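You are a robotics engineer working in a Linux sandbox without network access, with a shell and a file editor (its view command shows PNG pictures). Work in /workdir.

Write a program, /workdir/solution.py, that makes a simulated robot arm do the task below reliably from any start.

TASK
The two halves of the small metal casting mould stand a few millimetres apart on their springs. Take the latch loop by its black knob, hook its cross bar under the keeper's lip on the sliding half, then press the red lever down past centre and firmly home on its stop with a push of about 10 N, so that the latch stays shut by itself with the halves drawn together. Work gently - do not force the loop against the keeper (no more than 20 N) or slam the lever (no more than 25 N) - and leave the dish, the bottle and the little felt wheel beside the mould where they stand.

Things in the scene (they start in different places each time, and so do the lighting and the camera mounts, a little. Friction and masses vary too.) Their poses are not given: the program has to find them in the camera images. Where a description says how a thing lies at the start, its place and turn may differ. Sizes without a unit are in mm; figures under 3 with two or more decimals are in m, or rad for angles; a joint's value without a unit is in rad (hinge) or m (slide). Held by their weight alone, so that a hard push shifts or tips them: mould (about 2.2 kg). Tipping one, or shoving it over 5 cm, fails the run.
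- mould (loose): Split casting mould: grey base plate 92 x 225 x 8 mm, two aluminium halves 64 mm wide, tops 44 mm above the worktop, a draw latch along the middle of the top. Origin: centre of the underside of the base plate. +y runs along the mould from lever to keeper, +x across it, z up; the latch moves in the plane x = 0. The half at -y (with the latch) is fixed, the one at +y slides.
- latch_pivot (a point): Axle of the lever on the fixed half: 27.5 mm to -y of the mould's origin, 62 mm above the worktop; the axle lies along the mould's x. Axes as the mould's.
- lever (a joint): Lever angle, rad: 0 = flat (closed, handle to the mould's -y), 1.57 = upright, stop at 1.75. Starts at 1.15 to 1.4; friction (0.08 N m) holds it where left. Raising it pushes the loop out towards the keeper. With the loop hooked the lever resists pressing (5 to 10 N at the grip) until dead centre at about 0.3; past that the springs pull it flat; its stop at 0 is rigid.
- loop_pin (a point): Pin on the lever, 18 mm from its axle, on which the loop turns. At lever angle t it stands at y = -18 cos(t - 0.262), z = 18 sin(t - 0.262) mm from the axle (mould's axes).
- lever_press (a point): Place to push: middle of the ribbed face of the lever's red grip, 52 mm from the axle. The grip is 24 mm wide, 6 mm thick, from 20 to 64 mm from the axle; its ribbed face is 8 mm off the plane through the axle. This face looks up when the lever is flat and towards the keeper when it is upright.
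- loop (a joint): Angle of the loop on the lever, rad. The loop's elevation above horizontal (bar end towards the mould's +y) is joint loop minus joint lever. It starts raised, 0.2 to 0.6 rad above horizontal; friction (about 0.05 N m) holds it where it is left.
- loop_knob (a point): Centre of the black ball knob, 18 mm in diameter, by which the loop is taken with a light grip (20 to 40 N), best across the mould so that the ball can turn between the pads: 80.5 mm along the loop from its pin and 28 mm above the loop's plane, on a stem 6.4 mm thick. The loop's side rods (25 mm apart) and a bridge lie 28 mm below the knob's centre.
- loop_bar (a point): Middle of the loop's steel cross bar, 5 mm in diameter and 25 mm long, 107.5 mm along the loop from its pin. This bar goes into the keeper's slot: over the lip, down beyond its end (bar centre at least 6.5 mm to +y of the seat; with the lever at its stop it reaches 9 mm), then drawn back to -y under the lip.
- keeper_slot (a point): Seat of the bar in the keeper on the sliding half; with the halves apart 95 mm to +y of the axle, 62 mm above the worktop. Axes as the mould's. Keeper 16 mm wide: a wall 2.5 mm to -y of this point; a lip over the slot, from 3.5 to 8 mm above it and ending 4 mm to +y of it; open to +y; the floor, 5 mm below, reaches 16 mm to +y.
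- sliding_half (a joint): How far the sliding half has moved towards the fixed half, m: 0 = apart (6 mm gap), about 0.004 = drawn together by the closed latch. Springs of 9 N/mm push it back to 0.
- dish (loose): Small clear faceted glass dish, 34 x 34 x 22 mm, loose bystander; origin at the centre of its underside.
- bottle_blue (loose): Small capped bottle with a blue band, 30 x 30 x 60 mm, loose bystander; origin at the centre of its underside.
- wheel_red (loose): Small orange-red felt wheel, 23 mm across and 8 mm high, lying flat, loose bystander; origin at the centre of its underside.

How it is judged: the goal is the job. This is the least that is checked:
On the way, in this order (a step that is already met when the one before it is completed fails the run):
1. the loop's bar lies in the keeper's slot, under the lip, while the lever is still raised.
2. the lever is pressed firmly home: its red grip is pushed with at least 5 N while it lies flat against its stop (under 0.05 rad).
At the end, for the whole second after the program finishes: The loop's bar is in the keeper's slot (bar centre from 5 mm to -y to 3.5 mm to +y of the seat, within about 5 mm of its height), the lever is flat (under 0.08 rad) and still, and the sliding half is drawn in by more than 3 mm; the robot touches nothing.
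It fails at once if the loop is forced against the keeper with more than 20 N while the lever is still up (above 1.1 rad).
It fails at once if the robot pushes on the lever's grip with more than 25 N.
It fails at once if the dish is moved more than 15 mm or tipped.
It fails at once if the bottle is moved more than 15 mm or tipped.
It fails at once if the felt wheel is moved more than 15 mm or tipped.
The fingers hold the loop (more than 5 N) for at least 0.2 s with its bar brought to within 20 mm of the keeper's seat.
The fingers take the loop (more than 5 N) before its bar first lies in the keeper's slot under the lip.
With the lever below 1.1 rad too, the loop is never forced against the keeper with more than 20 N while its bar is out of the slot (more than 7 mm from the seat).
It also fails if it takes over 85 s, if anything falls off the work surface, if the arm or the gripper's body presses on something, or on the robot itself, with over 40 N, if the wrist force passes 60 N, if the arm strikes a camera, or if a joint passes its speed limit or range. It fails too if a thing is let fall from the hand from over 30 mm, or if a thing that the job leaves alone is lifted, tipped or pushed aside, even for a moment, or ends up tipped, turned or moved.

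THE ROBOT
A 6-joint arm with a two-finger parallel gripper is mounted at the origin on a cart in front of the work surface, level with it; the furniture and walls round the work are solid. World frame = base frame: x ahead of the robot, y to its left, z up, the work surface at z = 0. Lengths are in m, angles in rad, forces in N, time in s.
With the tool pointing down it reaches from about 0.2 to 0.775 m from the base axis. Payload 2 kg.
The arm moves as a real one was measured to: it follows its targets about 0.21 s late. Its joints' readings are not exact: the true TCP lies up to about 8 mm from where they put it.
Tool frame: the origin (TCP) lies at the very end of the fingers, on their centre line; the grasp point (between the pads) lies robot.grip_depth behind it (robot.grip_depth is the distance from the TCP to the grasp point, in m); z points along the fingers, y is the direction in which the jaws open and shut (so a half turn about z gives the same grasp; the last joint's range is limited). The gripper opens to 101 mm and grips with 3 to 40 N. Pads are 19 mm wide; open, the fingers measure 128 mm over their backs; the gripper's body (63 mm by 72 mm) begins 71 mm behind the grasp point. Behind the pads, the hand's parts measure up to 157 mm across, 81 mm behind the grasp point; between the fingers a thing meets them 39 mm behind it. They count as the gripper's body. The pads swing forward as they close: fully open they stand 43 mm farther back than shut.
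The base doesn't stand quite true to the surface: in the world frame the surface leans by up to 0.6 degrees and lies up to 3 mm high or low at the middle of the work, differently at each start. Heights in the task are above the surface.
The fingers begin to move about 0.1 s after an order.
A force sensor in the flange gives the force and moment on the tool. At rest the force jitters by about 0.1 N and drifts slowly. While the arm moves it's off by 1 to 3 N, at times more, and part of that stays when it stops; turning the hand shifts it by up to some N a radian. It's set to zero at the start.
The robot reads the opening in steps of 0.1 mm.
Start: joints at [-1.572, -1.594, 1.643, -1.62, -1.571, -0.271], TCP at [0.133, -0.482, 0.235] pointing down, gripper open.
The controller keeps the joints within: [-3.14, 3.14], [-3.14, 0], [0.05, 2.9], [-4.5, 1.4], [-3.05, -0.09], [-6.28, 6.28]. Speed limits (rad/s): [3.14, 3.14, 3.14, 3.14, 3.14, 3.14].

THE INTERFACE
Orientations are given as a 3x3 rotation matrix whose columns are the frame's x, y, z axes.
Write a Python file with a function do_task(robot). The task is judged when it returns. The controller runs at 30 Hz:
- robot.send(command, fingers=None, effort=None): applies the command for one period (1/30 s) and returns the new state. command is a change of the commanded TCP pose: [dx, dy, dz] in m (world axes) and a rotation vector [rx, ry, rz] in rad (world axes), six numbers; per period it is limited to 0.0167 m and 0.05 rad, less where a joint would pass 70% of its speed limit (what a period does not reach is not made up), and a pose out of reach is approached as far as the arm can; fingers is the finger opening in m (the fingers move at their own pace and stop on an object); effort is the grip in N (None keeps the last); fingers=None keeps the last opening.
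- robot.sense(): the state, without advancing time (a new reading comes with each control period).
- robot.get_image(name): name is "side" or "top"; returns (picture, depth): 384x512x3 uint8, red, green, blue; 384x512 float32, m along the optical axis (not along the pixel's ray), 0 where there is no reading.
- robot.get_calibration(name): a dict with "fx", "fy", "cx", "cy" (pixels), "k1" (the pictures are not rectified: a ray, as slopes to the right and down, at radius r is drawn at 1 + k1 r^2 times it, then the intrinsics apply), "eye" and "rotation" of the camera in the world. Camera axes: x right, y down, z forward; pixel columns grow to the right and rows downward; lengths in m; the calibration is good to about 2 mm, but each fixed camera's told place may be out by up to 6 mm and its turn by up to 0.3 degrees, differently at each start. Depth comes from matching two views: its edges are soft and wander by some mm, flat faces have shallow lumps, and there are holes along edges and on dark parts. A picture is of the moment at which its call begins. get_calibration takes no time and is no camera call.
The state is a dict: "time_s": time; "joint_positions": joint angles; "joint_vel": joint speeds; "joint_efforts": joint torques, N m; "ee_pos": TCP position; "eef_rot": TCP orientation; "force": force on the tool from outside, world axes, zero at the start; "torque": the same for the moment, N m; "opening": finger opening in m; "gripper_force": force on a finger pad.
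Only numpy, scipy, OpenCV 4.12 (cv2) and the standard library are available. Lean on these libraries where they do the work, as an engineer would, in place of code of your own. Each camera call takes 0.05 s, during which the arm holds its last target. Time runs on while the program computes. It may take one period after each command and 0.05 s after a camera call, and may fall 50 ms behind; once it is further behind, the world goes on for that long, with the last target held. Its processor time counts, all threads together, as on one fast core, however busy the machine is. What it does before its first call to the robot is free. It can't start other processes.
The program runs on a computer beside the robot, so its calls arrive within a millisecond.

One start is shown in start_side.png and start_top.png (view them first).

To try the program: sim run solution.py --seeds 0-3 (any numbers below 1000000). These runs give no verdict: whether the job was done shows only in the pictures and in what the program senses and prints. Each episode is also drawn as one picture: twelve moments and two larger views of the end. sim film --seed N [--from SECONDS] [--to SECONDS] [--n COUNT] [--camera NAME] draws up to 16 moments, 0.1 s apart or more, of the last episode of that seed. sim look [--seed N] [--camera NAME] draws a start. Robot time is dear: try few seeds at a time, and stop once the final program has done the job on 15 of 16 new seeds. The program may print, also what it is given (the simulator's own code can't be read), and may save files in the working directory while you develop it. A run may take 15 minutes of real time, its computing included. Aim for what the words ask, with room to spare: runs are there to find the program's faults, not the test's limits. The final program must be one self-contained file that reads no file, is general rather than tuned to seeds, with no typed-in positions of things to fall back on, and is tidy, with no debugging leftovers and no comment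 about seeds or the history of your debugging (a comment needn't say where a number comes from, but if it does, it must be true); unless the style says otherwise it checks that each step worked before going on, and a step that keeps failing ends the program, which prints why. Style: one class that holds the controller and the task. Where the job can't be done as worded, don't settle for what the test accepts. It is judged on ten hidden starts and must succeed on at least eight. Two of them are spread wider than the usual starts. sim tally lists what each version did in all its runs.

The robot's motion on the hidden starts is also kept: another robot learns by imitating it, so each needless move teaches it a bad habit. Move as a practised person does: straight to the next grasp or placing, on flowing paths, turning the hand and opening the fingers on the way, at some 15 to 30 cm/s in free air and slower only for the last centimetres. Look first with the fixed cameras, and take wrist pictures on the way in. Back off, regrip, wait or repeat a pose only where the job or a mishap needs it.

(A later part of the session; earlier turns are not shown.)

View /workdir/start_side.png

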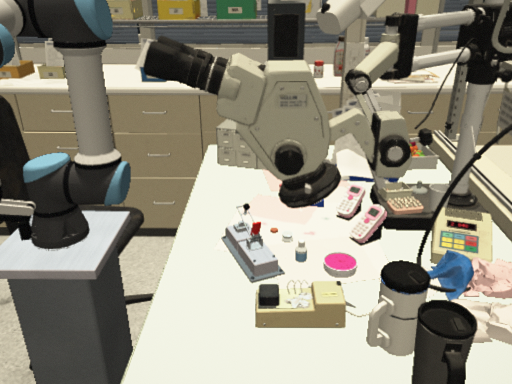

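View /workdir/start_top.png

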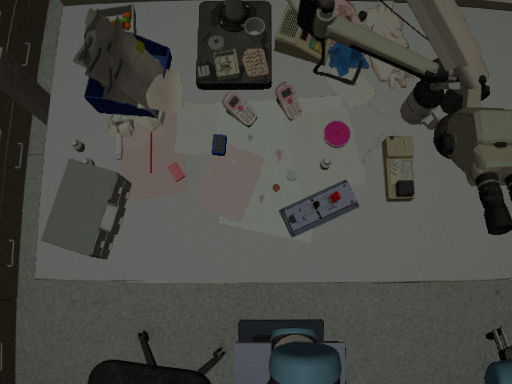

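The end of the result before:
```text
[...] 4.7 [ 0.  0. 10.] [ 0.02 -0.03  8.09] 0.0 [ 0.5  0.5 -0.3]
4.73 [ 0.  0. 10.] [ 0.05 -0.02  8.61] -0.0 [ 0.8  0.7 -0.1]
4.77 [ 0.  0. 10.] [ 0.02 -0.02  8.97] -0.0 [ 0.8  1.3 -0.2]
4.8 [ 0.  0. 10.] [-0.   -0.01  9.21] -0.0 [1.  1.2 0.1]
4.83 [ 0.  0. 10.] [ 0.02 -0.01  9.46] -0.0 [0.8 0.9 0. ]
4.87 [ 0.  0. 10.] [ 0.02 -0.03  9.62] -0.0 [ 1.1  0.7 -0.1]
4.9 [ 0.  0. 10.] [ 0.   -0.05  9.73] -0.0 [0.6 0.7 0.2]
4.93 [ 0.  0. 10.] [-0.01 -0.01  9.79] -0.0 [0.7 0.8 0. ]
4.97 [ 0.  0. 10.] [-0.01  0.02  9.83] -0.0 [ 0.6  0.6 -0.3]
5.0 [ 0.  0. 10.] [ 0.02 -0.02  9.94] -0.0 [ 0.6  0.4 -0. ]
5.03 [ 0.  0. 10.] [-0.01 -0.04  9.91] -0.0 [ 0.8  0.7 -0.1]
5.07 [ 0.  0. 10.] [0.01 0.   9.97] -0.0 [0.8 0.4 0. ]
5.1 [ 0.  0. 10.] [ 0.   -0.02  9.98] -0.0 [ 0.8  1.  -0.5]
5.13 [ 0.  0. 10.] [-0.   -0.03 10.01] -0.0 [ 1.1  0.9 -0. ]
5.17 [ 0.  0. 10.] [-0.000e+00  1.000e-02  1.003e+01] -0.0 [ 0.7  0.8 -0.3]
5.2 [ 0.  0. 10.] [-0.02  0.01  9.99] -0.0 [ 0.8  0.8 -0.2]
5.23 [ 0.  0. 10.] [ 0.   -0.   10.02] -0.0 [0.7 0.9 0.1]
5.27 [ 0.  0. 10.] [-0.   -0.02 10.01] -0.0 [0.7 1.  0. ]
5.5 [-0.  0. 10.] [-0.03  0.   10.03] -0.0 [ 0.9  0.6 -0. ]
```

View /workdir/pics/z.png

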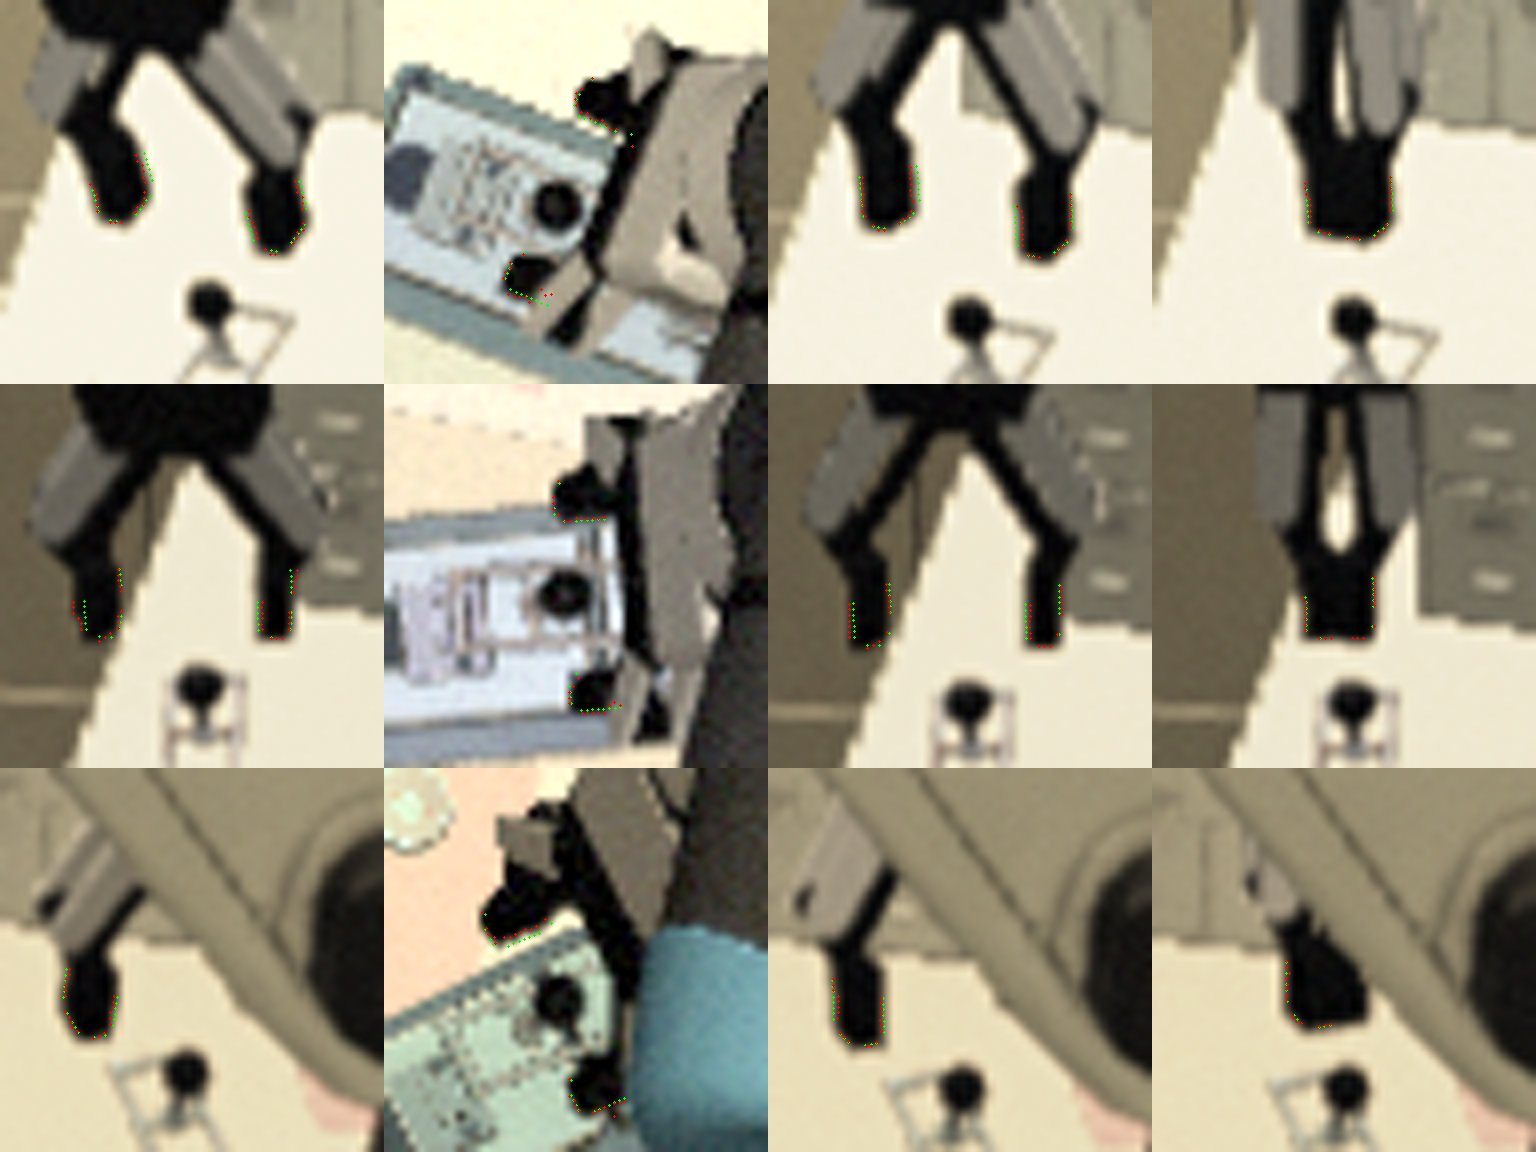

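```bash
cd /workdir; cat > solution.py <<'E'
"""Hook the draw latch of the casting mould and press its lever home."""
import cv2
import numpy as np
from scipy.interpolate import BPoly
from scipy.ndimage import gaussian_filter1d, map_coordinates
from scipy.optimize import least_squares
from scipy.spatial.transform import Rotation

MM = 1e-3
DT = 1 / 30
X, Y, Z = np.eye(3)

# The mould, in its own frame.
PLATE = np.array([92, 225, 8]) * MM
HALVES = np.array([64, 205, 44]) * MM
AXLE = np.array([0, -27.5, 62]) * MM
SEAT = AXLE + 95 * MM * Y
CRANK, CRANK_PHASE = 18 * MM, 0.262
LOOP = 107.5 * MM
KNOB_ALONG, KNOB_ABOVE, KNOB_RADIUS = 80.5 * MM, 28 * MM, 9 * MM
PRESS_RADIUS, PRESS_FACE = 54 * MM, 8 * MM

# The hand.
DOWN = np.array([[0.0, -1, 0], [-1, 0, 0], [0, 0, -1]])  # jaws across the mould
PAD_WIDTH, TIP_BACK_WIDTH, TIP_THICKNESS = 19 * MM, 14 * MM, 11.5 * MM
LOOK_OPENING, LOOK_SETBACK = 50 * MM, 8.3 * MM  # so far open, the tips stand this far back
KNOB_DEPTH = 13 * MM  # from the TCP to the centre of the held knob
GRIP_FORCE = 25


class StepFailed(Exception):
    """A step did not have the effect it should have."""


class LatchCloser:
    def __init__(self, robot):
        self.robot = robot
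        self.state = robot.sense()
        self.target_pos = self.state["ee_pos"].copy()
        self.target_rot = self.state["eef_rot"].copy()
        self.origin, self.axes = np.zeros(3), np.eye(3)
        self.views = {}
        self.force_zero = np.zeros(3)

    # ---- latch geometry
    @staticmethod
    def pin_at(lever):
        return AXLE + CRANK * (np.sin(lever - CRANK_PHASE) * Z - np.cos(lever - CRANK_PHASE) * Y)

    def knob_at(self, lever, elevation):
        c, s = np.cos(elevation), np.sin(elevation)
        return self.pin_at(lever) + KNOB_ALONG * (c * Y + s * Z) + KNOB_ABOVE * (c * Z - s * Y)

    def linkage(self, point, length):
        """Lever angle and direction from the pin for a loop point `length` from the pin."""
        _, y, z = point - AXLE
        reach = np.hypot(y, z)
        cosine = (reach**2 + CRANK**2 - length**2) / (2 * reach * CRANK)
        lever = np.pi + CRANK_PHASE - np.arctan2(z, y) - np.arccos(np.clip(cosine, -1, 1))
        _, y, z = point - self.pin_at(lever)
        return lever, np.arctan2(z, y)

    def knob_for_bar(self, bar):
        return self.knob_at(*self.linkage(bar, LOOP))

    def bar_for_knob(self, knob):
        lever, direction = self.linkage(knob, np.hypot(KNOB_ALONG, KNOB_ABOVE))
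        elevation = direction - np.arctan2(KNOB_ABOVE, KNOB_ALONG)
        return self.pin_at(lever) + LOOP * (np.cos(elevation) * Y + np.sin(elevation) * Z)

    @staticmethod
    def on_lever(lever, radius, height):
        c, s = np.cos(lever), np.sin(lever)
        return AXLE + radius * (s * Z - c * Y) + height * (s * Y + c * Z)

    # ---- cameras
    @staticmethod
    def rays(view, pixels):
        drawn = (pixels - np.array([view["cx"], view["cy"]])) / [view["fx"], view["fy"]]
        slope = drawn
        for _ in range(5):
            slope = drawn / (1 + view["k1"] * (slope**2).sum(-1, keepdims=True))
        return np.concatenate([slope, np.ones_like(slope[..., :1])], -1) @ view["rotation"].T

    @staticmethod
    def project(view, points):
        local = (points - view["eye"]) @ view["rotation"]
        slope = local[..., :2] / local[..., 2:]
        drawn = slope * (1 + view["k1"] * (slope**2).sum(-1, keepdims=True))
        return drawn * [view["fx"], view["fy"]] + [view["cx"], view["cy"]]

    @staticmethod
    def view_in(camera, origin, axes):
        return dict(camera, eye=(camera["eye"] - origin) @ axes, rotation=axes.T @ camera["rotation"])

    @staticmethod
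    def sample(grey, pixels):
        return map_coordinates(grey, [pixels[..., 1], pixels[..., 0]], order=1)

    @staticmethod
    def redness(picture):
        picture = picture.astype(np.float32)
        return (picture[..., 0] - np.maximum(picture[..., 1], picture[..., 2])) / (picture[..., 0] + 10)

    @staticmethod
    def box(size):
        return np.array([[x, y, z] for x in (-0.5, 0.5) for y in (-0.5, 0.5) for z in (0, 1)]) * size

    def cloud(self, camera, depth, step):
        rows, columns = np.mgrid[:depth.shape[0]:step, :depth.shape[1]:step]
        return camera["eye"] + self.rays(camera, np.dstack([columns, rows])) * depth[::step, ::step, None]

    def silhouette(self, view, corners, spacing, margin):
        pixels = self.project(view, corners)
        ring = cv2.convexHull(pixels.astype(np.float32), returnPoints=False)[:, 0]
        points, normals = [], []
        for a, b in zip(ring, np.roll(ring, -1)):
            du, dv = pixels[b] - pixels[a]
            length = np.hypot(du, dv)
            for share in np.arange(margin, length - margin, spacing) / length:
                points.append(corners[a] + share * (corners[b] - corners[a]))
                normals.append([dv / length, -du / length])
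        return np.array(points), np.array(normals)

    def find_edges(self, grey, pixels, normals, reach):
        tried = pixels[:, None] + normals[:, None] * np.arange(-reach, reach + 0.05, 0.1)[:, None]
        step = 0.7 * normals[:, None]
        rise = self.sample(grey, tried + step) - self.sample(grey, tried - step)
        return tried[np.arange(len(tried)), rise.argmax(1)]

    # ---- finding things
    @staticmethod
    def fit_worktop(cloud):
        points = cloud.reshape(-1, 3)
        points = points[(abs(points[:, 2]) < 0.025) & (np.hypot(points[:, 0], points[:, 1]) < 0.8)]
        for _ in range(5):
            terms = np.c_[points[:, :2], np.ones(len(points))]
            plane = np.linalg.lstsq(terms, points[:, 2], rcond=None)[0]
            error = points[:, 2] - terms @ plane
            points = points[abs(error) < 2.5 * error.std()]
        return plane

    @staticmethod
    def frame_on(plane, pose):
        x, y, yaw = pose
        turn = Rotation.from_rotvec([plane[1], -plane[0], 0]) * Rotation.from_rotvec(yaw * Z)
        return np.array([x, y, plane @ [x, y, 1]]), turn.as_matrix()

    def spot_mould(self, picture, cloud, plane):
        height = cloud[..., 2] - cloud[..., :2] @ plane[:2] - plane[2]
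        raised = ((height > 0.028) & (height < 0.17)).astype(np.uint8)
        red = (self.redness(picture) > 0.5) & (raised > 0)
        level = abs(height - HALVES[2]) < 12 * MM
        raised = cv2.morphologyEx(raised, cv2.MORPH_CLOSE, np.ones((3, 3)))
        raised = cv2.morphologyEx(raised, cv2.MORPH_OPEN, np.ones((5, 5)))
        count, labels = cv2.connectedComponents(raised)
        best, least_misfit = None, 30 * MM
        for label in range(1, count):
            top, grip = (cloud[(labels == label) & part][:, :2] for part in (level, red))
            if len(top) < 50 or not len(grip):
                continue
            centre, size, angle = cv2.minAreaRect(top.astype(np.float32))
            yaw = np.radians(angle) + (np.pi / 2 if size[0] > size[1] else 0)
            if (np.median(grip, 0) - centre) @ [-np.sin(yaw), np.cos(yaw)] > 0:
                yaw -= np.pi
            misfit = abs(np.sort(size) - HALVES[:2]).max()
            if misfit < least_misfit:
                best, least_misfit = np.array([*centre, yaw]), misfit
        if best is None:
            raise StepFailed("the mould is not to be seen")
        return best

    def fit_plate(self, camera, picture, plane, pose, reaches):
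        grey = picture.mean(-1, dtype=np.float32)
        for reach in reaches:
            view = self.view_in(camera, *self.frame_on(plane, pose))
            points, normals = self.silhouette(view, self.box(PLATE), 1.5, 3)
            halves = cv2.convexHull(self.project(view, self.box(HALVES)).astype(np.float32))
            clear = [cv2.pointPolygonTest(halves, tuple(p), True) < -1.5 for p in self.project(view, points)]
            points, normals = points[clear], normals[clear]
            edges = self.find_edges(grey, self.project(view, points), normals, reach)

            def misfit(trial):
                pixels = self.project(self.view_in(camera, *self.frame_on(plane, trial)), points)
                return ((pixels - edges) * normals).sum(1)

            fit = least_squares(misfit, pose, loss="cauchy", f_scale=reach / 6, x_scale=[MM, MM, 0.01], xtol=1e-5)
            pose = fit.x
        if np.mean(abs(fit.fun) < 0.6) < 0.5:
            raise StepFailed("the outline of the mould's base plate does not fit the picture")
        return pose

    def spot_knob(self, view, picture, near):
        scale = view["fx"] / np.linalg.norm(near - view["eye"])
        radius, reach = KNOB_RADIUS * scale, 30 * MM * scale
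        half = int(reach + 2 * radius + 2)
        corner = np.round(self.project(view, near)).astype(int) - half
        rows, columns = np.mgrid[:2 * half + 1, :2 * half + 1]
        grey = picture[rows + corner[1], columns + corner[0]].max(-1).astype(np.float32)
        blurred = cv2.GaussianBlur(grey, (0, 0), radius / 2)
        blurred[np.hypot(rows - half, columns - half) > reach] = 255
        centre = np.array(cv2.minMaxLoc(blurred)[2], float)
        for _ in range(4):
            distance = np.hypot(columns - centre[0], rows - centre[1])
            dark = np.median(grey[distance < radius - 1])
            around = np.percentile(grey[(distance > radius + 1) & (distance < radius + 2.5)], 30)
            if around < 2 * dark + 5:
                return None
            weight = np.clip((0.8 - (grey - dark) / (around - dark)) / 0.6, 0, 1)
            weight *= np.clip(radius + 1.2 - distance, 0, 1)
            centre = np.array([(weight * columns).sum(), (weight * rows).sum()]) / weight.sum()
        return centre + corner if 0.75 < weight.sum() / (np.pi * radius**2) < 1.25 else None

    def survey(self):
        shots = {name: self.robot.get_image(name) for name in ("top", "side")}
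        pose = None
        for name, step, reaches in (("top", 2, (3, 2)), ("side", 4, (7, 3, 2))):
            camera = self.robot.get_calibration(name)
            picture, depth = shots[name]
            cloud = self.cloud(camera, depth, step)
            plane = self.fit_worktop(cloud)
            if name == "top":
                pose = self.spot_mould(picture[::step, ::step], cloud, plane)
            pose = self.fit_plate(camera, picture, plane, pose, reaches)
            if name == "top":
                self.origin, self.axes = self.frame_on(plane, pose)
            view = self.view_in(camera, *self.frame_on(plane, pose))
            foreground = (depth > 0) & (depth < -view["eye"] @ view["rotation"][:, 2] - 0.3)
            view["hidden"] = cv2.dilate(cv2.medianBlur(foreground.astype(np.uint8), 3), np.ones((7, 7)))
            self.views[name] = view
        near = self.knob_at(1.275, 0.4)
        seen = {name: self.spot_knob(view, shots[name][0], near) for name, view in self.views.items()}
        fit = least_squares(lambda p: np.concatenate([self.project(self.views[n], p) - seen[n] for n in seen]), near)
        self.knob = fit.x * [0, 1, 1]
        self.origin = self.origin + self.axes[:, 0] * fit.x[0]
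        for view in self.views.values():
            view["eye"] = view["eye"] - fit.x[0] * X

    def sight_fingers(self):
        sights = []
        for name, length in (("side", 18 * MM), ("top", 10 * MM)):
            self.state = self.robot.sense()
            grey = self.robot.get_image(name)[0].mean(-1, dtype=np.float32)
            view, turn = self.views[name], self.axes.T @ self.state["eef_rot"]
            grey = np.minimum(grey / (0.6 * np.percentile(grey[::4, ::4], 80)), 1)
            tip = np.array([[side * width / 2, self.state["opening"] / 2 + out, -LOOK_SETBACK - back]
                            for width, out in ((PAD_WIDTH, 0), (TIP_BACK_WIDTH, TIP_THICKNESS))
                            for side in (-1, 1) for back in (0, 30 * MM)])
            outlines = [self.silhouette(view, self.tcp() + tip * [1, jaw, 1] @ turn.T, 0.7, 0.8) for jaw in (-1, 1)]
            points, normals = map(np.vstack, zip(*outlines))
            keep = (self.tcp() - points) @ turn[:, 2] < LOOK_SETBACK + length
            keep &= self.sample(view["hidden"], self.project(view, points)) == 0
            sights.append((view, grey, points[keep], normals[keep]))
        shifts = np.mgrid[-18:19:3, -18:19:3, -18:19:3].reshape(3, -1).T * MM
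        score = -2000 * (shifts**2).sum(1)
        for view, grey, points, normals in sights:
            moved = self.project(view, points[0] + shifts) - self.project(view, points[0])
            pixels = self.project(view, points) + moved[:, None]
            score += (np.minimum(self.sample(grey, pixels + normals), 0.6) - self.sample(grey, pixels - normals)).sum(1)
        shift = shifts[score.argmax()]
        for reach in (2, 1.5):
            edges = [self.find_edges(grey, self.project(view, points + shift), normals, reach)
                     for view, grey, points, normals in sights]

            def misfit(trial):
                return np.concatenate([((self.project(view, points + trial) - edge) * normals).sum(1)
                                       for (view, _, points, normals), edge in zip(sights, edges)])

            fit = least_squares(misfit, shift, loss="cauchy", f_scale=0.4, x_scale=MM, ftol=1e-4)
            shift = fit.x
        print("shift", (shift / MM).round(1), np.mean(abs(fit.fun) < 0.6).round(2), [len(s[2]) for s in sights])
        self.origin = self.origin - self.axes @ shift

    # ---- moving
    def tcp(self):
        return (self.state["ee_pos"] - self.origin) @ self.axes

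    def target(self):
        return (self.target_pos - self.origin) @ self.axes

    def force(self):
        return (self.state["force"] - self.force_zero) @ self.axes

    @staticmethod
    def pointing(lean):
        return np.sin(lean) * Y - np.cos(lean) * Z

    def hand_rotation(self, lean):
        return self.axes @ Rotation.from_rotvec(lean * X).as_matrix() @ DOWN

    def command(self, point, rotation=None, fingers=None):
        position = self.origin + self.axes @ point
        rotation = self.target_rot if rotation is None else rotation
        turn = Rotation.from_matrix(rotation @ self.target_rot.T).as_rotvec()
        self.state = self.robot.send(np.r_[position - self.target_pos, turn], fingers, GRIP_FORCE)
        self.target_pos, self.target_rot = position, rotation

    @staticmethod
    def curve(*controls):
        return BPoly(np.array(controls)[:, None], [0, 1])(np.linspace(0, 1, 60))

    @staticmethod
    def pace(path, speed, ramp):
        """Yield (point, share done) for each period along a path, easing in and out."""
        along = np.r_[0, np.linalg.norm(np.diff(path, axis=0), axis=1).cumsum()]
        cruise = np.ones(int(np.ceil(along[-1] / (speed * DT))))
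        speeds = np.convolve(cruise, np.hanning(round(ramp / DT) + 2)[1:-1])
        for share in speeds.cumsum() / speeds.sum():
            yield np.array([np.interp(share * along[-1], along, axis) for axis in np.transpose(path)]), share

    def travel(self, path, speed, ramp, lean=None, fingers=lambda share: None):
        start = self.target_rot
        end = start if lean is None else self.hand_rotation(lean)
        turn = Rotation.from_matrix(end @ start.T).as_rotvec()
        for point, share in self.pace(path, speed, ramp):
            self.command(point, Rotation.from_rotvec(share * turn).as_matrix() @ start, fingers(share))

    # ---- the job
    def approach(self):
        _, y, z = self.knob - self.views["top"]["eye"]
        self.lean = 0.33 + np.arctan2(y, -z)
        hover = self.knob - 22 * MM * self.pointing(self.lean)
        start = self.target()
        base = -self.origin @ self.axes
        inward = (start + hover) / 2 + 0.12 * (base - (start + hover) / 2)
        inward[2] = start[2] + 0.02
        self.travel(self.curve(start, inward, hover), 0.3, 0.6, self.lean, lambda share: LOOK_OPENING)
        for _ in range(3):
            self.command(hover)
        self.sight_fingers()

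    def take_knob(self):
        goal = self.knob + KNOB_DEPTH * self.pointing(self.lean)
        self.force_zero = self.state["force"]
        self.travel(self.curve(self.target(), goal - 20 * MM * self.pointing(self.lean), goal), 0.1, 0.3,
                    fingers=lambda share: 30 * MM)
        for _ in range(4):
            self.command(goal)
        self.force_zero = self.state["force"]
        for _ in range(20):
            goal[0] += 0.03 * MM * self.force()[0]
            self.command(goal, fingers=0)

    def hook(self):
        bar = self.bar_for_knob(self.knob)
        out = SEAT + 9 * MM * Y
        over = self.curve(bar, out + 22 * MM * Z, out + 11 * MM * Z)
        down = self.curve(over[-1], out - 1 * MM * Z)
        back = self.curve(down[-1], SEAT - 1 * MM * Z - 2 * MM * Y)
        give = self.target() - self.knob
        for path, speed in ((over, 0.05), (down, 0.02), (back, 0.01)):
            for point, _ in self.pace([self.knob_for_bar(b) for b in path], speed, 0.25):
                f = self.force()
                give += 0.03 * MM * (f - np.clip(f, [-1, -9, -5], [1, 9, 5]))
                self.command(point + give)
                if np.linalg.norm(f) > 14:
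                    break
        for _ in range(8):
            self.command(self.target())

    def pressing_point(self, lever, gap=0):
        return self.on_lever(lever, PRESS_RADIUS, PRESS_FACE + gap) + PAD_WIDTH / 2 * Y

    def press(self):
        while self.state["opening"] < 21 * MM:
            self.command(self.target(), fingers=30 * MM)
        start, ready = self.target(), self.pressing_point(1.2, 5 * MM)
        self.travel(self.curve(start, start + 40 * MM * Z, ready + 30 * MM * Y + 12 * MM * Z, ready), 0.15, 0.4, 0,
                    lambda share: 0 if share > 0.6 else None)
        self.force_zero = self.state["force"]
        arc = [ready] + [self.pressing_point(t) for t in np.linspace(1.15, 0.1, 40)]
        for point, _ in self.pace(arc, 0.04, 0.3):
            self.command(point)
        for _ in range(150):
            self.command(self.target() - Z * np.clip((10 - self.force()[2]) * 0.012 * MM, -MM, MM))
        self.travel(self.curve(self.target(), self.target() + 0.05 * Z), 0.15, 0.3)

    def run(self):
        self.survey()
        self.approach()
        self.take_knob()
        self.hook()
        self.press()


def do_task(robot):
    LatchCloser(robot).run()
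E
cat > wrap.txt <<'E'

import pickle as _pk
class _R:
    def __init__(s,r): s.r=r; s.log=[]; s.imgs=[]; s.grip_depth=r.grip_depth; s.phase=''
    def sense(s): return s.r.sense()
    def get_calibration(s,n): return s.r.get_calibration(n)
    def get_image(s,n):
        st=s.r.sense(); x=s.r.get_image(n); s.imgs.append((n,st,x)); return x
    def send(s,c,f=None,e=None):
        st=s.r.send(c,f,e); t=s.t
        s.log.append((s.phase,st['time_s'],(t.target_pos+c[:3]-t.origin)@t.axes,(st['ee_pos']-t.origin)@t.axes,(st['force']-t.force_zero)@t.axes,st)); return st
def do_task(robot):
    r=_R(robot); t=r.t=LatchCloser(r)
    def tag(n):
        f=getattr(t,n)
        def g(*a,**k): r.phase=n; return f(*a,**k)
        setattr(t,n,g)
    for n in ('approach','take_knob','hook','lower_bar','draw_bar','press','fold_lever','press_home','withdraw'):
        if hasattr(t,n): tag(n)
    if 'tweak' in globals(): tweak(t,r)
    try: t.run()
    finally:
        cal={n:robot.get_calibration(n) for n in('top','side')}; k='%.5f'%cal['top']['eye'][0]
        print('key',k,'origin',t.origin.round(3),'yaw',round(np.arctan2(t.axes[1,0],t.axes[0,0]),2))
        for ph in dict.fromkeys(l[0] for l in r.log):
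            L=[l for l in r.log if l[0]==ph]; F=np.array([l[4] for l in L])
            print('  %-11s %.1f-%.1f'%(ph,L[0][1],L[-1][1]),'Fmin',F.min(0).round(1),'Fmax',F.max(0).round(1),'end',((L[-1][3]-AXLE)/MM).round(1))
        _pk.dump(dict(log=r.log,imgs=r.imgs,cal=cal,views=t.views,end=robot.get_image('side')),open('data/r_%s.pkl'%k,'wb'))
E
cat > lg.py <<'E'
import pickle,sys,numpy as np
np.set_printoptions(suppress=True,linewidth=200,formatter={'float':lambda x:'%6.1f'%x})
d=pickle.load(open('data/r_%s.pkl'%sys.argv[1],'rb')); A=np.array([0,-27.5,62])
for ph,t,c,p,f,s in d['log'][::int(sys.argv[4])]:
    if float(sys.argv[2])<=t<=float(sys.argv[3]): print(ph[:5],'%.2f'%t,c*1e3-A,p*1e3-A,f,'%.1f %.1f'%(s['opening']*1e3,s['gripper_force']))
E
cat solution.py wrap.txt > dev.py; sim run dev.py --seeds 2; python3 lg.py 0.29117 2.8 20 2
```

```text
seed 2: ran (17.94 s, 0.06 s of it while the program computed)
  peaks (forces smoothed over 0.04 s; joint_speed as a share of its limit): {'wrist_N': 18.3, 'joint_speed': 0.31}
  printed:
    shift [ 0.9 -0.5  2.5] 0.72 [41, 26]
    key 0.29117 origin [0.441 0.026 0.001] yaw -0.41
      approach    0.2-2.9 Fmin [-1.5 -2.  -1.6] Fmax [1.1 0.3 1.3] end [-0.9 49.1 87.4]
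      take_knob   3.1-4.5 Fmin [-1.8 -0.6 -0.5] Fmax [0.4 1.4 1.5] end [-0.4 65.7 53.5]
      hook        4.5-7.9 Fmin [-1.1 -3.  -0.8] Fmax [0.6 5.6 2.2] end [-0.3 74.8 18.2]
      press       7.9-16.6 Fmin [-5.5 -7.2 -4.8] Fmax [ 1.4  5.3 15. ] end [  0.2 -43.5  46.3]
seed 2 drawn, picture: /workdir/pics/film_10_2.png
1 run
appro 2.86 [  -0.0   53.0   86.1] [  -1.6   46.0   88.5] [  -0.7   -1.0   -1.1] 50.0 0.0
appro 2.92 [  -0.0   53.0   86.1] [  -0.9   49.1   87.4] [  -0.8   -0.8   -0.8] 50.0 0.0
take_ 3.09 [   0.9   52.6   88.4] [   0.6   51.7   89.0] [   0.1    0.1   -0.2] 50.0 0.0
take_ 3.16 [   0.8   53.3   86.6] [   0.8   52.0   88.8] [   0.0   -0.0    0.1] 47.0 0.0
take_ 3.23 [   0.6   54.7   82.5] [   0.8   52.4   88.3] [   0.1   -0.6    0.2] 38.6 0.0
take_ 3.29 [   0.4   56.8   76.9] [   0.9   53.0   87.0] [   0.2   -0.2    0.2] 30.6 0.0
take_ 3.36 [   0.2   58.9   71.1] [   0.8   54.0   84.2] [   0.0   -0.2    0.8] 30.0 0.0
take_ 3.42 [   0.1   61.1   65.2] [   0.7   55.5   80.3] [  -0.0   -0.4    0.5] 30.0 0.0
take_ 3.49 [   0.0   63.2   59.7] [   0.5   57.2   75.5] [  -0.4   -0.4    0.3] 30.0 0.0
take_ 3.56 [   0.0   64.8   55.6] [   0.4   59.2   70.3] [   0.1    0.3   -0.1] 30.0 0.0
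take_ 3.62 [   0.0   65.5   53.8] [   0.3   61.1   65.1] [   0.1   -0.6   -0.2] 30.0 0.0
take_ 3.69 [   0.0   65.6   53.5] [   0.1   62.8   60.8] [  -0.1    0.0    0.1] 30.0 0.0
take_ 3.76 [   0.0   65.6   53.5] [  -0.0   63.9   57.7] [  -0.7    0.1   -0.0] 30.0 0.0
take_ 3.83 [   0.0   65.6   53.5] [  -0.0   64.7   55.9] [  -0.3    0.2    0.2] 30.0 0.0
take_ 3.89 [   0.0   65.6   53.5] [  -0.0   65.1   54.8] [   0.1    0.1   -0.1] 30.0 0.0
take_ 3.96 [   0.0   65.6   53.5] [  -0.0   65.3   54.2] [   0.2   -0.2   -0.2] 27.0 0.0
take_ 4.03 [   0.0   65.6   53.5] [  -0.0   65.4   53.9] [   0.2   -0.4   -0.3] 18.6 0.0
take_ 4.09 [  -0.0   65.6   53.5] [  -0.1   65.6   53.7] [  -1.3    0.8    1.4] 15.8 22.1
take_ 4.16 [  -0.1   65.6   53.5] [  -0.2   65.7   53.6] [  -1.8    0.8    1.5] 15.8 22.1
take_ 4.22 [  -0.2   65.6   53.5] [  -0.2   65.7   53.6] [  -1.2    1.0    1.2] 15.8 22.1
take_ 4.29 [  -0.3   65.6   53.5] [  -0.2   65.7   53.6] [  -1.1    1.0    1.0] 15.8 22.1
take_ 4.36 [  -0.3   65.6   53.5] [  -0.3   65.7   53.5] [  -0.7    0.8    1.2] 15.8 22.1
take_ 4.42 [  -0.4   65.6   53.5] [  -0.3   65.7   53.6] [  -0.7    0.8    1.3] 15.8 22.1
take_ 4.49 [  -0.4   65.6   53.5] [  -0.4   65.7   53.5] [  -0.1    1.4    1.0] 15.8 22.1
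hook 4.56 [  -0.4   65.7   53.3] [  -0.3   65.7   53.6] [   0.0    1.1    0.8] 15.8 22.1
hook 4.62 [  -0.4   66.6   52.4] [  -0.4   65.7   53.5] [   0.2    0.8    1.2] 15.8 22.1
hook 4.69 [  -0.4   68.3   50.4] [  -0.3   65.9   53.4] [   0.2    0.4    1.6] 15.8 22.1
hook 4.76 [  -0.4   70.3   47.9] [  -0.3   66.5   52.6] [  -0.0   -0.2    0.7] 15.8 22.1
hook 4.83 [  -0.4   72.4   45.4] [  -0.4   67.5   51.3] [  -0.2   -0.9   -0.2] 15.8 22.1
hook 4.89 [  -0.4   74.4   42.9] [  -0.4   68.8   49.4] [   0.1   -2.8   -0.5] 15.8 22.1
hook 4.96 [  -0.4   76.4   40.3] [  -0.4   70.5   47.3] [  -0.6   -2.8   -0.8] 15.8 22.1
hook 5.03 [  -0.4   78.3   37.7] [  -0.4   72.3   45.0] [  -0.2   -2.8   -0.4] 15.8 22.1
hook 5.09 [  -0.4   80.1   35.0] [  -0.4   74.2   42.5] [  -0.2   -2.7   -0.4] 15.8 22.1
hook 5.16 [  -0.4   81.7   32.2] [  -0.4   76.1   40.1] [  -0.9   -3.0    0.4] 15.8 22.2
hook 5.22 [  -0.4   82.9   29.9] [  -0.4   77.9   37.4] [  -0.8   -2.7   -0.1] 15.8 22.2
hook 5.29 [  -0.4   83.4   28.7] [  -0.4   79.6   34.8] [  -0.9   -2.2    0.1] 15.8 22.2
hook 5.36 [  -0.4   83.5   28.5] [  -0.4   81.0   32.5] [  -0.6   -2.2    0.2] 15.8 22.2
hook 5.42 [  -0.4   83.5   28.4] [  -0.4   82.0   30.9] [  -0.6   -1.9    0.4] 15.8 22.2
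hook 5.49 [  -0.4   83.7   27.9] [  -0.4   82.5   29.8] [  -0.5   -1.9    0.5] 15.8 22.2
hook 5.56 [  -0.4   84.1   26.9] [  -0.4   82.9   29.1] [  -0.9   -1.9    0.9] 15.8 22.2
hook 5.62 [  -0.4   84.5   25.7] [  -0.4   83.2   28.4] [  -0.5   -2.1    0.8] 15.8 22.2
hook 5.69 [  -0.4   85.0   24.5] [  -0.4   83.6   27.6] [  -0.6   -1.8    0.8] 15.8 22.2
hook 5.76 [  -0.4   85.5   23.2] [  -0.4   84.0   26.6] [  -0.4   -2.0    1.0] 15.8 22.2
hook 5.83 [  -0.4   85.9   22.0] [  -0.4   84.4   25.5] [  -0.4   -2.1    1.1] 15.8 22.2
hook 5.89 [  -0.4   86.4   20.7] [  -0.4   84.8   24.3] [  -0.5   -2.2    1.1] 15.8 22.2
hook 5.96 [  -0.4   86.8   19.8] [  -0.4   85.3   23.1] [  -0.9   -1.9    0.7] 15.8 22.2
hook 6.03 [  -0.4   87.0   19.3] [  -0.4   85.8   21.9] [  -0.5   -1.8    1.0] 15.8 22.2
hook 6.09 [  -0.4   87.0   19.2] [  -0.4   86.1   20.9] [  -0.8   -1.7    0.7] 15.8 22.2
hook 6.16 [  -0.4   87.0   19.2] [  -0.4   86.4   20.2] [  -0.5   -1.6    0.9] 15.8 22.2
hook 6.22 [  -0.4   86.7   19.2] [  -0.4   86.6   19.7] [  -0.4   -1.6    0.9] 15.8 22.2
hook 6.29 [  -0.4   86.2   19.2] [  -0.4   86.6   19.5] [  -0.5   -1.5    1.0] 15.8 22.2
hook 6.36 [  -0.4   85.5   19.1] [  -0.4   86.6   19.4] [  -0.1   -0.7    0.7] 15.8 22.2
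hook 6.42 [  -0.4   84.9   19.1] [  -0.4   86.5   19.4] [   0.2    2.0    0.6] 15.8 22.1
hook 6.49 [  -0.4   84.2   19.1] [  -0.4   86.3   19.4] [  -0.0    5.0    1.8] 15.8 22.1
hook 6.56 [  -0.4   83.5   19.0] [  -0.4   85.9   19.5] [   0.2    4.9    1.7] 15.8 22.1
hook 6.62 [  -0.4   82.9   19.0] [  -0.4   85.3   19.4] [   0.1    4.8    2.1] 15.8 22.1
hook 6.69 [  -0.4   82.2   19.0] [  -0.4   84.7   19.4] [   0.0    5.0    1.7] 15.8 22.1
hook 6.76 [  -0.4   81.6   18.9] [  -0.4   84.0   19.3] [   0.5    5.3    1.6] 15.8 22.1
hook 6.83 [  -0.4   80.9   18.8] [  -0.4   83.4   19.3] [   0.3    5.1    2.1] 15.8 22.1
hook 6.89 [  -0.4   80.2   18.8] [  -0.3   82.7   19.3] [   0.6    5.4    2.2] 15.8 22.1
hook 6.96 [  -0.4   79.6   18.7] [  -0.4   82.1   19.2] [   0.2    5.6    1.9] 15.8 22.1
hook 7.03 [  -0.4   78.9   18.6] [  -0.4   81.4   19.2] [   0.1    5.6    1.8] 15.8 22.1
hook 7.09 [  -0.4   78.2   18.5] [  -0.3   80.8   19.1] [   0.1    5.1    1.7] 15.8 22.1
hook 7.16 [  -0.4   77.6   18.5] [  -0.3   80.1   19.0] [  -0.1    5.1    1.9] 15.8 22.1
hook 7.22 [  -0.4   76.9   18.4] [  -0.3   79.4   19.0] [  -0.2    5.2    1.8] 15.8 22.1
hook 7.29 [  -0.4   76.3   18.3] [  -0.3   78.8   18.9] [  -0.2    5.0    2.0] 15.8 22.1
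hook 7.36 [  -0.4   75.6   18.1] [  -0.4   78.1   18.7] [  -0.2    5.4    1.9] 15.8 22.1
hook 7.42 [  -0.4   75.0   18.0] [  -0.4   77.5   18.7] [  -0.0    5.2    1.7] 15.8 22.1
hook 7.49 [  -0.4   74.5   17.9] [  -0.4   76.8   18.5] [  -0.0    5.4    2.0] 15.8 22.1
hook 7.56 [  -0.4   74.2   17.9] [  -0.3   76.2   18.5] [   0.0    5.0    2.0] 15.8 22.1
hook 7.62 [  -0.4   74.2   17.8] [  -0.4   75.6   18.3] [  -0.1    5.1    1.6] 15.8 22.1
hook 7.69 [  -0.4   74.2   17.8] [  -0.3   75.2   18.3] [  -0.1    4.9    1.9] 15.8 22.1
hook 7.76 [  -0.4   74.2   17.8] [  -0.3   75.0   18.2] [   0.1    4.8    1.6] 15.8 22.1
hook 7.83 [  -0.4   74.2   17.8] [  -0.3   74.9   18.2] [   0.0    5.3    1.5] 15.8 22.1
hook 7.89 [  -0.4   74.2   17.8] [  -0.3   74.8   18.2] [   0.4    5.0    1.4] 15.8 22.1
press 7.96 [  -0.4   74.2   17.8] [  -0.3   74.7   18.2] [   0.4    5.2    1.7] 15.8 22.1
press 8.03 [  -0.4   74.2   17.8] [  -0.4   74.5   18.0] [   0.2   -0.1   -0.1] 18.9 0.0
press 8.09 [  -0.4   74.2   17.9] [  -0.5   74.2   17.8] [  -0.2    0.3    0.1] 27.1 0.0
press 8.16 [  -0.4   74.1   18.6] [  -0.4   74.1   17.9] [   0.0    0.6   -0.4] 30.0 0.0
press 8.22 [  -0.4   74.0   21.3] [  -0.5   74.1   18.0] [  -0.0   -0.1   -0.5] 30.0 0.0
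press 8.29 [  -0.4   73.4   26.9] [  -0.5   74.1   18.6] [  -0.1    0.3   -0.8] 30.0 0.0
press 8.36 [  -0.4   71.1   34.7] [  -0.5   73.8   20.6] [  -0.3   -0.3   -1.2] 30.0 0.0
press 8.43 [  -0.3   66.6   42.9] [  -0.6   73.2   24.2] [   0.9   -0.3   -0.9] 30.0 0.0
press 8.49 [  -0.3   59.9   49.9] [  -0.5   71.5   29.6] [   1.0   -0.4   -1.3] 30.0 0.0
press 8.56 [  -0.2   51.6   54.9] [  -0.4   68.4   36.0] [   0.4    0.3   -1.0] 30.0 0.0
press 8.62 [  -0.2   42.5   58.2] [  -0.3   63.6   42.4] [   0.4    0.2   -0.6] 30.0 0.0
press 8.69 [  -0.1   32.9   59.7] [  -0.2   57.2   48.0] [   0.4   -0.0   -0.4] 30.0 0.0
press 8.76 [  -0.1   23.3   59.8] [  -0.1   49.6   52.3] [   0.4    0.7   -0.4] 27.0 0.0
press 8.82 [  -0.0   14.4   58.7] [  -0.1   41.1   55.3] [   0.2   -0.0    0.1] 18.6 0.0
press 8.89 [  -0.0    7.6   57.0] [  -0.1   32.2   56.8] [  -0.1    0.2    0.4] 10.1 0.0
press 8.96 [  -0.0    3.7   55.7] [  -0.1   23.7   57.2] [  -0.5   -0.1    0.0] 1.8 0.0
press 9.03 [  -0.0    2.3   55.1] [  -0.1   16.3   56.9] [  -0.2   -0.6   -0.1] 0.0 0.0
press 9.09 [  -0.0    2.0   55.0] [  -0.0   11.0   56.4] [   0.1    2.2    2.7] 0.0 1.3
press 9.16 [  -0.0    1.9   55.0] [   0.0    7.4   55.9] [   0.7   -0.3   -1.1] 0.0 1.1
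press 9.22 [  -0.0    1.1   54.7] [   0.1    5.1   55.6] [   0.6    0.4   -1.3] 0.0 1.2
press 9.29 [  -0.0   -0.6   54.1] [   0.1    3.6   55.4] [   0.2    0.3   -0.5] 0.0 1.2
press 9.36 [   0.0   -3.0   53.3] [   0.1    2.3   55.1] [   0.3    0.6    0.2] 0.0 1.2
press 9.43 [  -0.0   -5.5   52.5] [   0.1    0.8   54.7] [   0.0    0.5    0.3] 0.0 1.2
press 9.49 [  -0.0   -8.0   51.7] [   0.2   -1.1   54.1] [   0.1    0.1   -0.1] 0.0 1.2
press 9.56 [   0.0  -10.5   50.8] [   0.2   -3.2   53.4] [   0.3   -0.1    0.4] 0.0 1.3
press 9.62 [   0.0  -13.0   49.7] [   0.2   -5.6   52.6] [  -0.1   -0.3    0.8] 0.0 1.3
press 9.69 [   0.0  -15.4   48.6] [   0.2   -8.0   51.8] [   0.4   -0.1    0.3] 0.0 1.3
press 9.76 [  -0.0  -17.7   47.3] [   0.2  -10.4   50.9] [  -0.1   -0.6    0.4] 0.0 1.3
press 9.82 [  -0.0  -20.0   46.0] [   0.2  -12.8   49.8] [   0.4   -0.5    0.3] 0.0 1.3
press 9.89 [   0.0  -22.2   44.5] [   0.2  -15.2   48.7] [   0.1   -0.6    0.1] 0.0 1.3
press 9.96 [  -0.0  -24.3   42.9] [   0.2  -17.5   47.3] [   0.3   -1.1    0.6] 0.0 1.3
press 10.03 [  -0.0  -26.3   41.2] [   0.2  -19.8   46.0] [  -0.5   -0.3    1.3] 0.0 1.3
press 10.09 [   0.0  -28.3   39.4] [   0.2  -22.0   44.5] [   0.5   -1.3    1.1] 0.0 1.3
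press 10.16 [  -0.0  -30.2   37.5] [   0.2  -24.1   42.9] [  -0.1   -1.2    1.0] 0.0 1.3
press 10.22 [   0.0  -31.9   35.5] [   0.3  -26.2   41.2] [   0.3   -1.7    1.0] 0.0 1.3
press 10.29 [   0.0  -33.6   33.5] [   0.3  -28.2   39.5] [   0.4   -2.0    0.7] 0.0 1.3
press 10.36 [  -0.0  -35.2   31.3] [   0.3  -30.1   37.6] [   0.5   -2.4    1.2] 0.0 1.3
press 10.43 [  -0.0  -36.7   29.1] [   0.3  -31.9   35.6] [   0.1   -2.4    1.1] 0.0 1.3
press 10.49 [   0.0  -38.0   26.9] [   0.3  -33.6   33.6] [  -0.1   -3.0    0.8] 0.0 1.3
press 10.56 [   0.0  -39.3   24.5] [   0.3  -35.2   31.4] [   0.3   -2.6    1.0] 0.0 1.2
press 10.62 [   0.0  -40.4   22.1] [   0.3  -36.7   29.2] [   0.4   -2.7    0.8] 0.0 1.2
press 10.69 [  -0.0  -41.4   19.7] [   0.3  -38.0   27.0] [   0.6   -2.4    1.2] 0.0 1.2
press 10.76 [  -0.0  -42.3   17.2] [   0.3  -39.3   24.6] [   0.1   -3.0    0.4] 0.0 1.2
press 10.82 [  -0.0  -43.0   15.0] [   0.3  -40.4   22.2] [   0.3   -3.8    0.5] 0.0 1.2
press 10.89 [   0.0  -43.3   13.8] [   0.3  -41.5   19.9] [  -0.1   -5.1    2.5] 0.0 1.7
press 10.96 [   0.0  -43.4   13.4] [   0.3  -42.4   17.8] [   0.4   -5.5    1.8] 0.0 1.7
press 11.03 [   0.0  -43.4   13.3] [   0.3  -43.0   16.1] [   0.4   -5.4    1.8] 0.0 1.6
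press 11.09 [   0.0  -43.4   13.0] [   0.3  -43.3   15.0] [   0.3   -5.1    1.3] 0.0 1.6
press 11.16 [   0.0  -43.4   12.8] [   0.3  -43.6   14.3] [   0.3   -5.0    1.4] 0.0 1.5
press 11.22 [  -0.0  -43.4   12.6] [   0.3  -43.7   13.8] [   0.7   -5.4    1.4] 0.0 1.5
press 11.29 [  -0.0  -43.4   12.4] [   0.3  -43.8   13.5] [   0.3   -5.2    1.5] 0.0 1.5
press 11.36 [  -0.0  -43.4   12.2] [   0.3  -43.8   13.2] [   0.2   -5.5    1.2] 0.0 1.5
press 11.43 [  -0.0  -43.4   12.0] [   0.3  -43.8   13.0] [   0.1   -5.6    1.3] 0.0 1.5
press 11.49 [  -0.0  -43.4   11.8] [   0.3  -43.8   12.7] [  -0.0   -5.7    1.1] 0.0 1.5
press 11.56 [  -0.0  -43.4   11.6] [   0.3  -43.8   12.5] [   0.1   -5.5    1.2] 0.0 1.5
press 11.62 [  -0.0  -43.4   11.4] [   0.3  -43.9   12.3] [   0.5   -5.2    1.0] 0.0 1.5
press 11.69 [  -0.0  -43.4   11.2] [   0.3  -43.8   12.1] [   0.2   -6.0    1.3] 0.0 1.5
press 11.76 [  -0.0  -43.4   11.0] [   0.3  -43.9   11.9] [   0.2   -5.5    1.2] 0.0 1.5
press 11.82 [  -0.0  -43.4   10.8] [   0.3  -43.8   11.6] [   0.2   -5.9    1.3] 0.0 1.6
press 11.89 [  -0.0  -43.4   10.5] [   0.3  -43.9   11.4] [   0.3   -6.0    1.0] 0.0 1.5
press 11.96 [  -0.0  -43.4   10.3] [   0.3  -43.9   11.2] [   0.1   -5.4    1.3] 0.0 1.5
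press 12.03 [  -0.0  -43.4   10.1] [   0.3  -43.9   11.0] [   0.3   -5.6    1.2] 0.0 1.6
press 12.09 [  -0.0  -43.4    9.9] [   0.3  -43.9   10.8] [   0.3   -5.8    1.2] 0.0 1.6
press 12.16 [  -0.0  -43.4    9.7] [   0.3  -43.9   10.6] [   0.1   -5.8    0.9] 0.0 1.6
press 12.22 [  -0.0  -43.4    9.5] [   0.3  -43.9   10.4] [   0.4   -5.9    0.8] 0.0 1.6
press 12.29 [  -0.0  -43.4    9.3] [   0.3  -43.9   10.2] [   0.1   -5.8    0.7] 0.0 1.6
press 12.36 [  -0.0  -43.4    9.1] [   0.3  -43.9    9.9] [  -0.0   -5.9    1.2] 0.0 1.6
press 12.43 [  -0.0  -43.4    8.8] [   0.3  -43.9    9.8] [   0.0   -5.8    1.1] 0.0 1.7
press 12.49 [  -0.0  -43.4    8.6] [   0.3  -43.9    9.5] [   0.2   -6.5    1.6] 0.0 1.9
press 12.56 [  -0.0  -43.4    8.5] [   0.3  -44.0    9.4] [  -1.7   -6.5    5.9] 0.0 4.0
press 12.62 [  -0.0  -43.4    8.4] [   0.4  -44.0    9.3] [  -3.1   -6.5    9.6] 0.0 5.9
press 12.69 [  -0.0  -43.4    8.4] [   0.4  -44.0    9.3] [  -4.4   -6.8   12.5] 0.0 7.3
press 12.76 [  -0.0  -43.4    8.5] [   0.4  -43.9    9.2] [  -5.2   -7.0   14.3] 0.0 8.1
press 12.82 [  -0.0  -43.4    8.6] [   0.5  -44.0    9.2] [  -5.5   -6.9   15.0] 0.0 8.4
press 12.89 [  -0.0  -43.4    8.7] [   0.4  -43.9    9.2] [  -5.5   -6.4   14.4] 0.0 8.1
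press 12.96 [  -0.0  -43.4    8.8] [   0.4  -44.0    9.2] [  -4.3   -6.5   12.6] 0.0 7.4
press 13.03 [  -0.0  -43.4    8.8] [   0.4  -43.9    9.3] [  -4.0   -6.7   11.3] 0.0 6.6
press 13.09 [  -0.0  -43.4    8.8] [   0.4  -44.0    9.3] [  -3.6   -6.6    9.5] 0.0 5.8
press 13.16 [  -0.0  -43.4    8.8] [   0.4  -44.0    9.3] [  -3.4   -6.7    8.3] 0.0 5.4
press 13.22 [  -0.0  -43.4    8.8] [   0.4  -43.9    9.3] [  -2.9   -6.6    8.1] 0.0 5.1
press 13.29 [  -0.0  -43.4    8.7] [   0.4  -44.0    9.3] [  -2.8   -6.5    8.3] 0.0 5.2
press 13.36 [  -0.0  -43.4    8.7] [   0.4  -44.0    9.3] [  -2.9   -6.8    8.8] 0.0 5.4
press 13.43 [  -0.0  -43.4    8.7] [   0.4  -43.9    9.3] [  -3.2   -6.8    9.2] 0.0 5.7
press 13.49 [  -0.0  -43.4    8.7] [   0.4  -44.0    9.3] [  -3.4   -6.8    9.8] 0.0 6.0
press 13.56 [  -0.0  -43.4    8.7] [   0.4  -43.9    9.3] [  -3.7   -6.9   10.3] 0.0 6.3
press 13.62 [  -0.0  -43.4    8.7] [   0.4  -44.0    9.3] [  -3.8   -6.7   10.7] 0.0 6.4
press 13.69 [  -0.0  -43.4    8.7] [   0.4  -44.0    9.3] [  -3.9   -6.9   10.8] 0.0 6.5
press 13.76 [  -0.0  -43.4    8.7] [   0.4  -43.9    9.3] [  -3.7   -6.8   10.7] 0.0 6.4
press 13.82 [  -0.0  -43.4    8.7] [   0.4  -44.0    9.3] [  -3.7   -7.0   10.4] 0.0 6.3
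press 13.89 [  -0.0  -43.4    8.7] [   0.4  -43.9    9.3] [  -3.6   -6.9   10.1] 0.0 6.2
press 13.96 [  -0.0  -43.4    8.7] [   0.4  -43.9    9.3] [  -3.6   -6.3   10.0] 0.0 6.1
press 14.03 [  -0.0  -43.4    8.7] [   0.4  -44.0    9.3] [  -3.6   -6.5    9.8] 0.0 6.0
press 14.09 [  -0.0  -43.4    8.7] [   0.4  -44.0    9.3] [  -3.5   -6.9    9.8] 0.0 6.0
press 14.16 [  -0.0  -43.4    8.7] [   0.4  -43.9    9.3] [  -3.4   -6.7    9.8] 0.0 6.0
press 14.22 [  -0.0  -43.4    8.7] [   0.4  -44.0    9.3] [  -3.4   -6.8    9.9] 0.0 6.0
press 14.29 [  -0.0  -43.4    8.7] [   0.4  -43.9    9.3] [  -3.5   -6.9    9.7] 0.0 6.1
press 14.36 [  -0.0  -43.4    8.7] [   0.4  -44.0    9.3] [  -3.6   -6.8   10.3] 0.0 6.1
press 14.43 [  -0.0  -43.4    8.7] [   0.4  -44.0    9.3] [  -3.5   -6.7   10.0] 0.0 6.1
press 14.49 [  -0.0  -43.4    8.7] [   0.4  -43.9    9.3] [  -3.5   -6.6   10.3] 0.0 6.2
press 14.56 [  -0.0  -43.4    8.7] [   0.4  -44.0    9.3] [  -3.3   -6.8    9.9] 0.0 6.2
press 14.62 [  -0.0  -43.4    8.7] [   0.4  -44.0    9.3] [  -3.6   -6.8   10.1] 0.0 6.1
press 14.69 [  -0.0  -43.4    8.7] [   0.4  -44.0    9.3] [  -3.6   -6.5    9.9] 0.0 6.1
press 14.76 [  -0.0  -43.4    8.7] [   0.4  -43.9    9.3] [  -3.5   -6.9    9.9] 0.0 6.1
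press 14.82 [  -0.0  -43.4    8.7] [   0.4  -43.9    9.3] [  -3.6   -6.8   10.0] 0.0 6.1
press 14.89 [  -0.0  -43.4    8.7] [   0.4  -43.9    9.3] [  -3.9   -6.5    9.8] 0.0 6.1
press 14.96 [  -0.0  -43.4    8.7] [   0.4  -44.0    9.3] [  -3.7   -6.6    9.9] 0.0 6.1
press 15.03 [  -0.0  -43.4    8.7] [   0.4  -43.9    9.3] [  -3.7   -6.6    9.8] 0.0 6.1
press 15.09 [  -0.0  -43.4    8.7] [   0.4  -43.9    9.3] [  -3.9   -6.8   10.0] 0.0 6.1
press 15.16 [  -0.0  -43.4    8.7] [   0.4  -43.9    9.3] [  -3.9   -6.5   10.2] 0.0 6.2
press 15.22 [  -0.0  -43.4    8.7] [   0.4  -44.0    9.3] [  -3.4   -6.7    9.9] 0.0 6.2
press 15.29 [  -0.0  -43.4    8.7] [   0.4  -44.0    9.3] [  -3.7   -6.9   10.3] 0.0 6.2
press 15.36 [  -0.0  -43.4    8.7] [   0.4  -44.0    9.3] [  -3.7   -6.7   10.3] 0.0 6.2
press 15.43 [  -0.0  -43.4    8.7] [   0.4  -43.9    9.3] [  -3.6   -6.6   10.0] 0.0 6.1
press 15.49 [  -0.0  -43.4    8.7] [   0.4  -44.0    9.3] [  -3.5   -6.7   10.2] 0.0 6.1
press 15.56 [  -0.0  -43.4    8.7] [   0.4  -43.9    9.3] [  -3.8   -6.8    9.8] 0.0 6.1
press 15.62 [  -0.0  -43.4    8.7] [   0.4  -44.0    9.3] [  -3.6   -6.6   10.0] 0.0 6.0
press 15.69 [  -0.0  -43.4    8.7] [   0.5  -44.0    9.4] [  -3.5   -6.5    9.8] 0.0 6.0
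press 15.76 [  -0.0  -43.4    8.7] [   0.4  -43.9    9.3] [  -3.6   -6.5   10.0] 0.0 6.0
press 15.82 [  -0.0  -43.4    8.7] [   0.4  -44.0    9.3] [  -3.4   -6.5   10.1] 0.0 6.1
press 15.89 [  -0.0  -43.4    8.7] [   0.4  -43.9    9.3] [  -3.6   -6.8   10.0] 0.0 6.1
press 15.96 [  -0.0  -43.4    8.7] [   0.4  -44.0    9.3] [  -3.6   -6.4   10.1] 0.0 6.1
press 16.02 [  -0.0  -43.4    8.8] [   0.4  -44.0    9.3] [  -3.7   -6.9   10.0] 0.0 6.1
press 16.09 [  -0.0  -43.4   10.3] [   0.4  -43.9    9.3] [  -3.4   -6.5    9.2] 0.0 5.7
press 16.16 [  -0.0  -43.4   15.3] [   0.3  -43.9    9.5] [  -0.8   -6.1    1.0] 0.0 1.8
press 16.23 [  -0.0  -43.4   23.8] [  -0.1  -43.6   10.5] [   0.0   -3.0   -3.1] 0.0 0.0
press 16.29 [  -0.0  -43.4   33.7] [  -0.2  -43.5   13.7] [   0.2   -2.1   -3.6] 0.0 0.0
press 16.36 [  -0.0  -43.4   43.6] [  -0.1  -43.5   19.4] [   0.4   -2.1   -3.0] -0.0 0.0
press 16.43 [  -0.0  -43.4   52.1] [   0.1  -43.4   26.9] [   0.3   -1.8   -3.0] -0.0 0.0
press 16.49 [  -0.0  -43.4   57.1] [   0.2  -43.5   35.2] [   0.5   -2.8   -3.1] -0.0 0.0
press 16.56 [  -0.0  -43.4   58.6] [   0.2  -43.5   43.0] [  -0.6   -2.9   -4.8] 0.0 0.9
```

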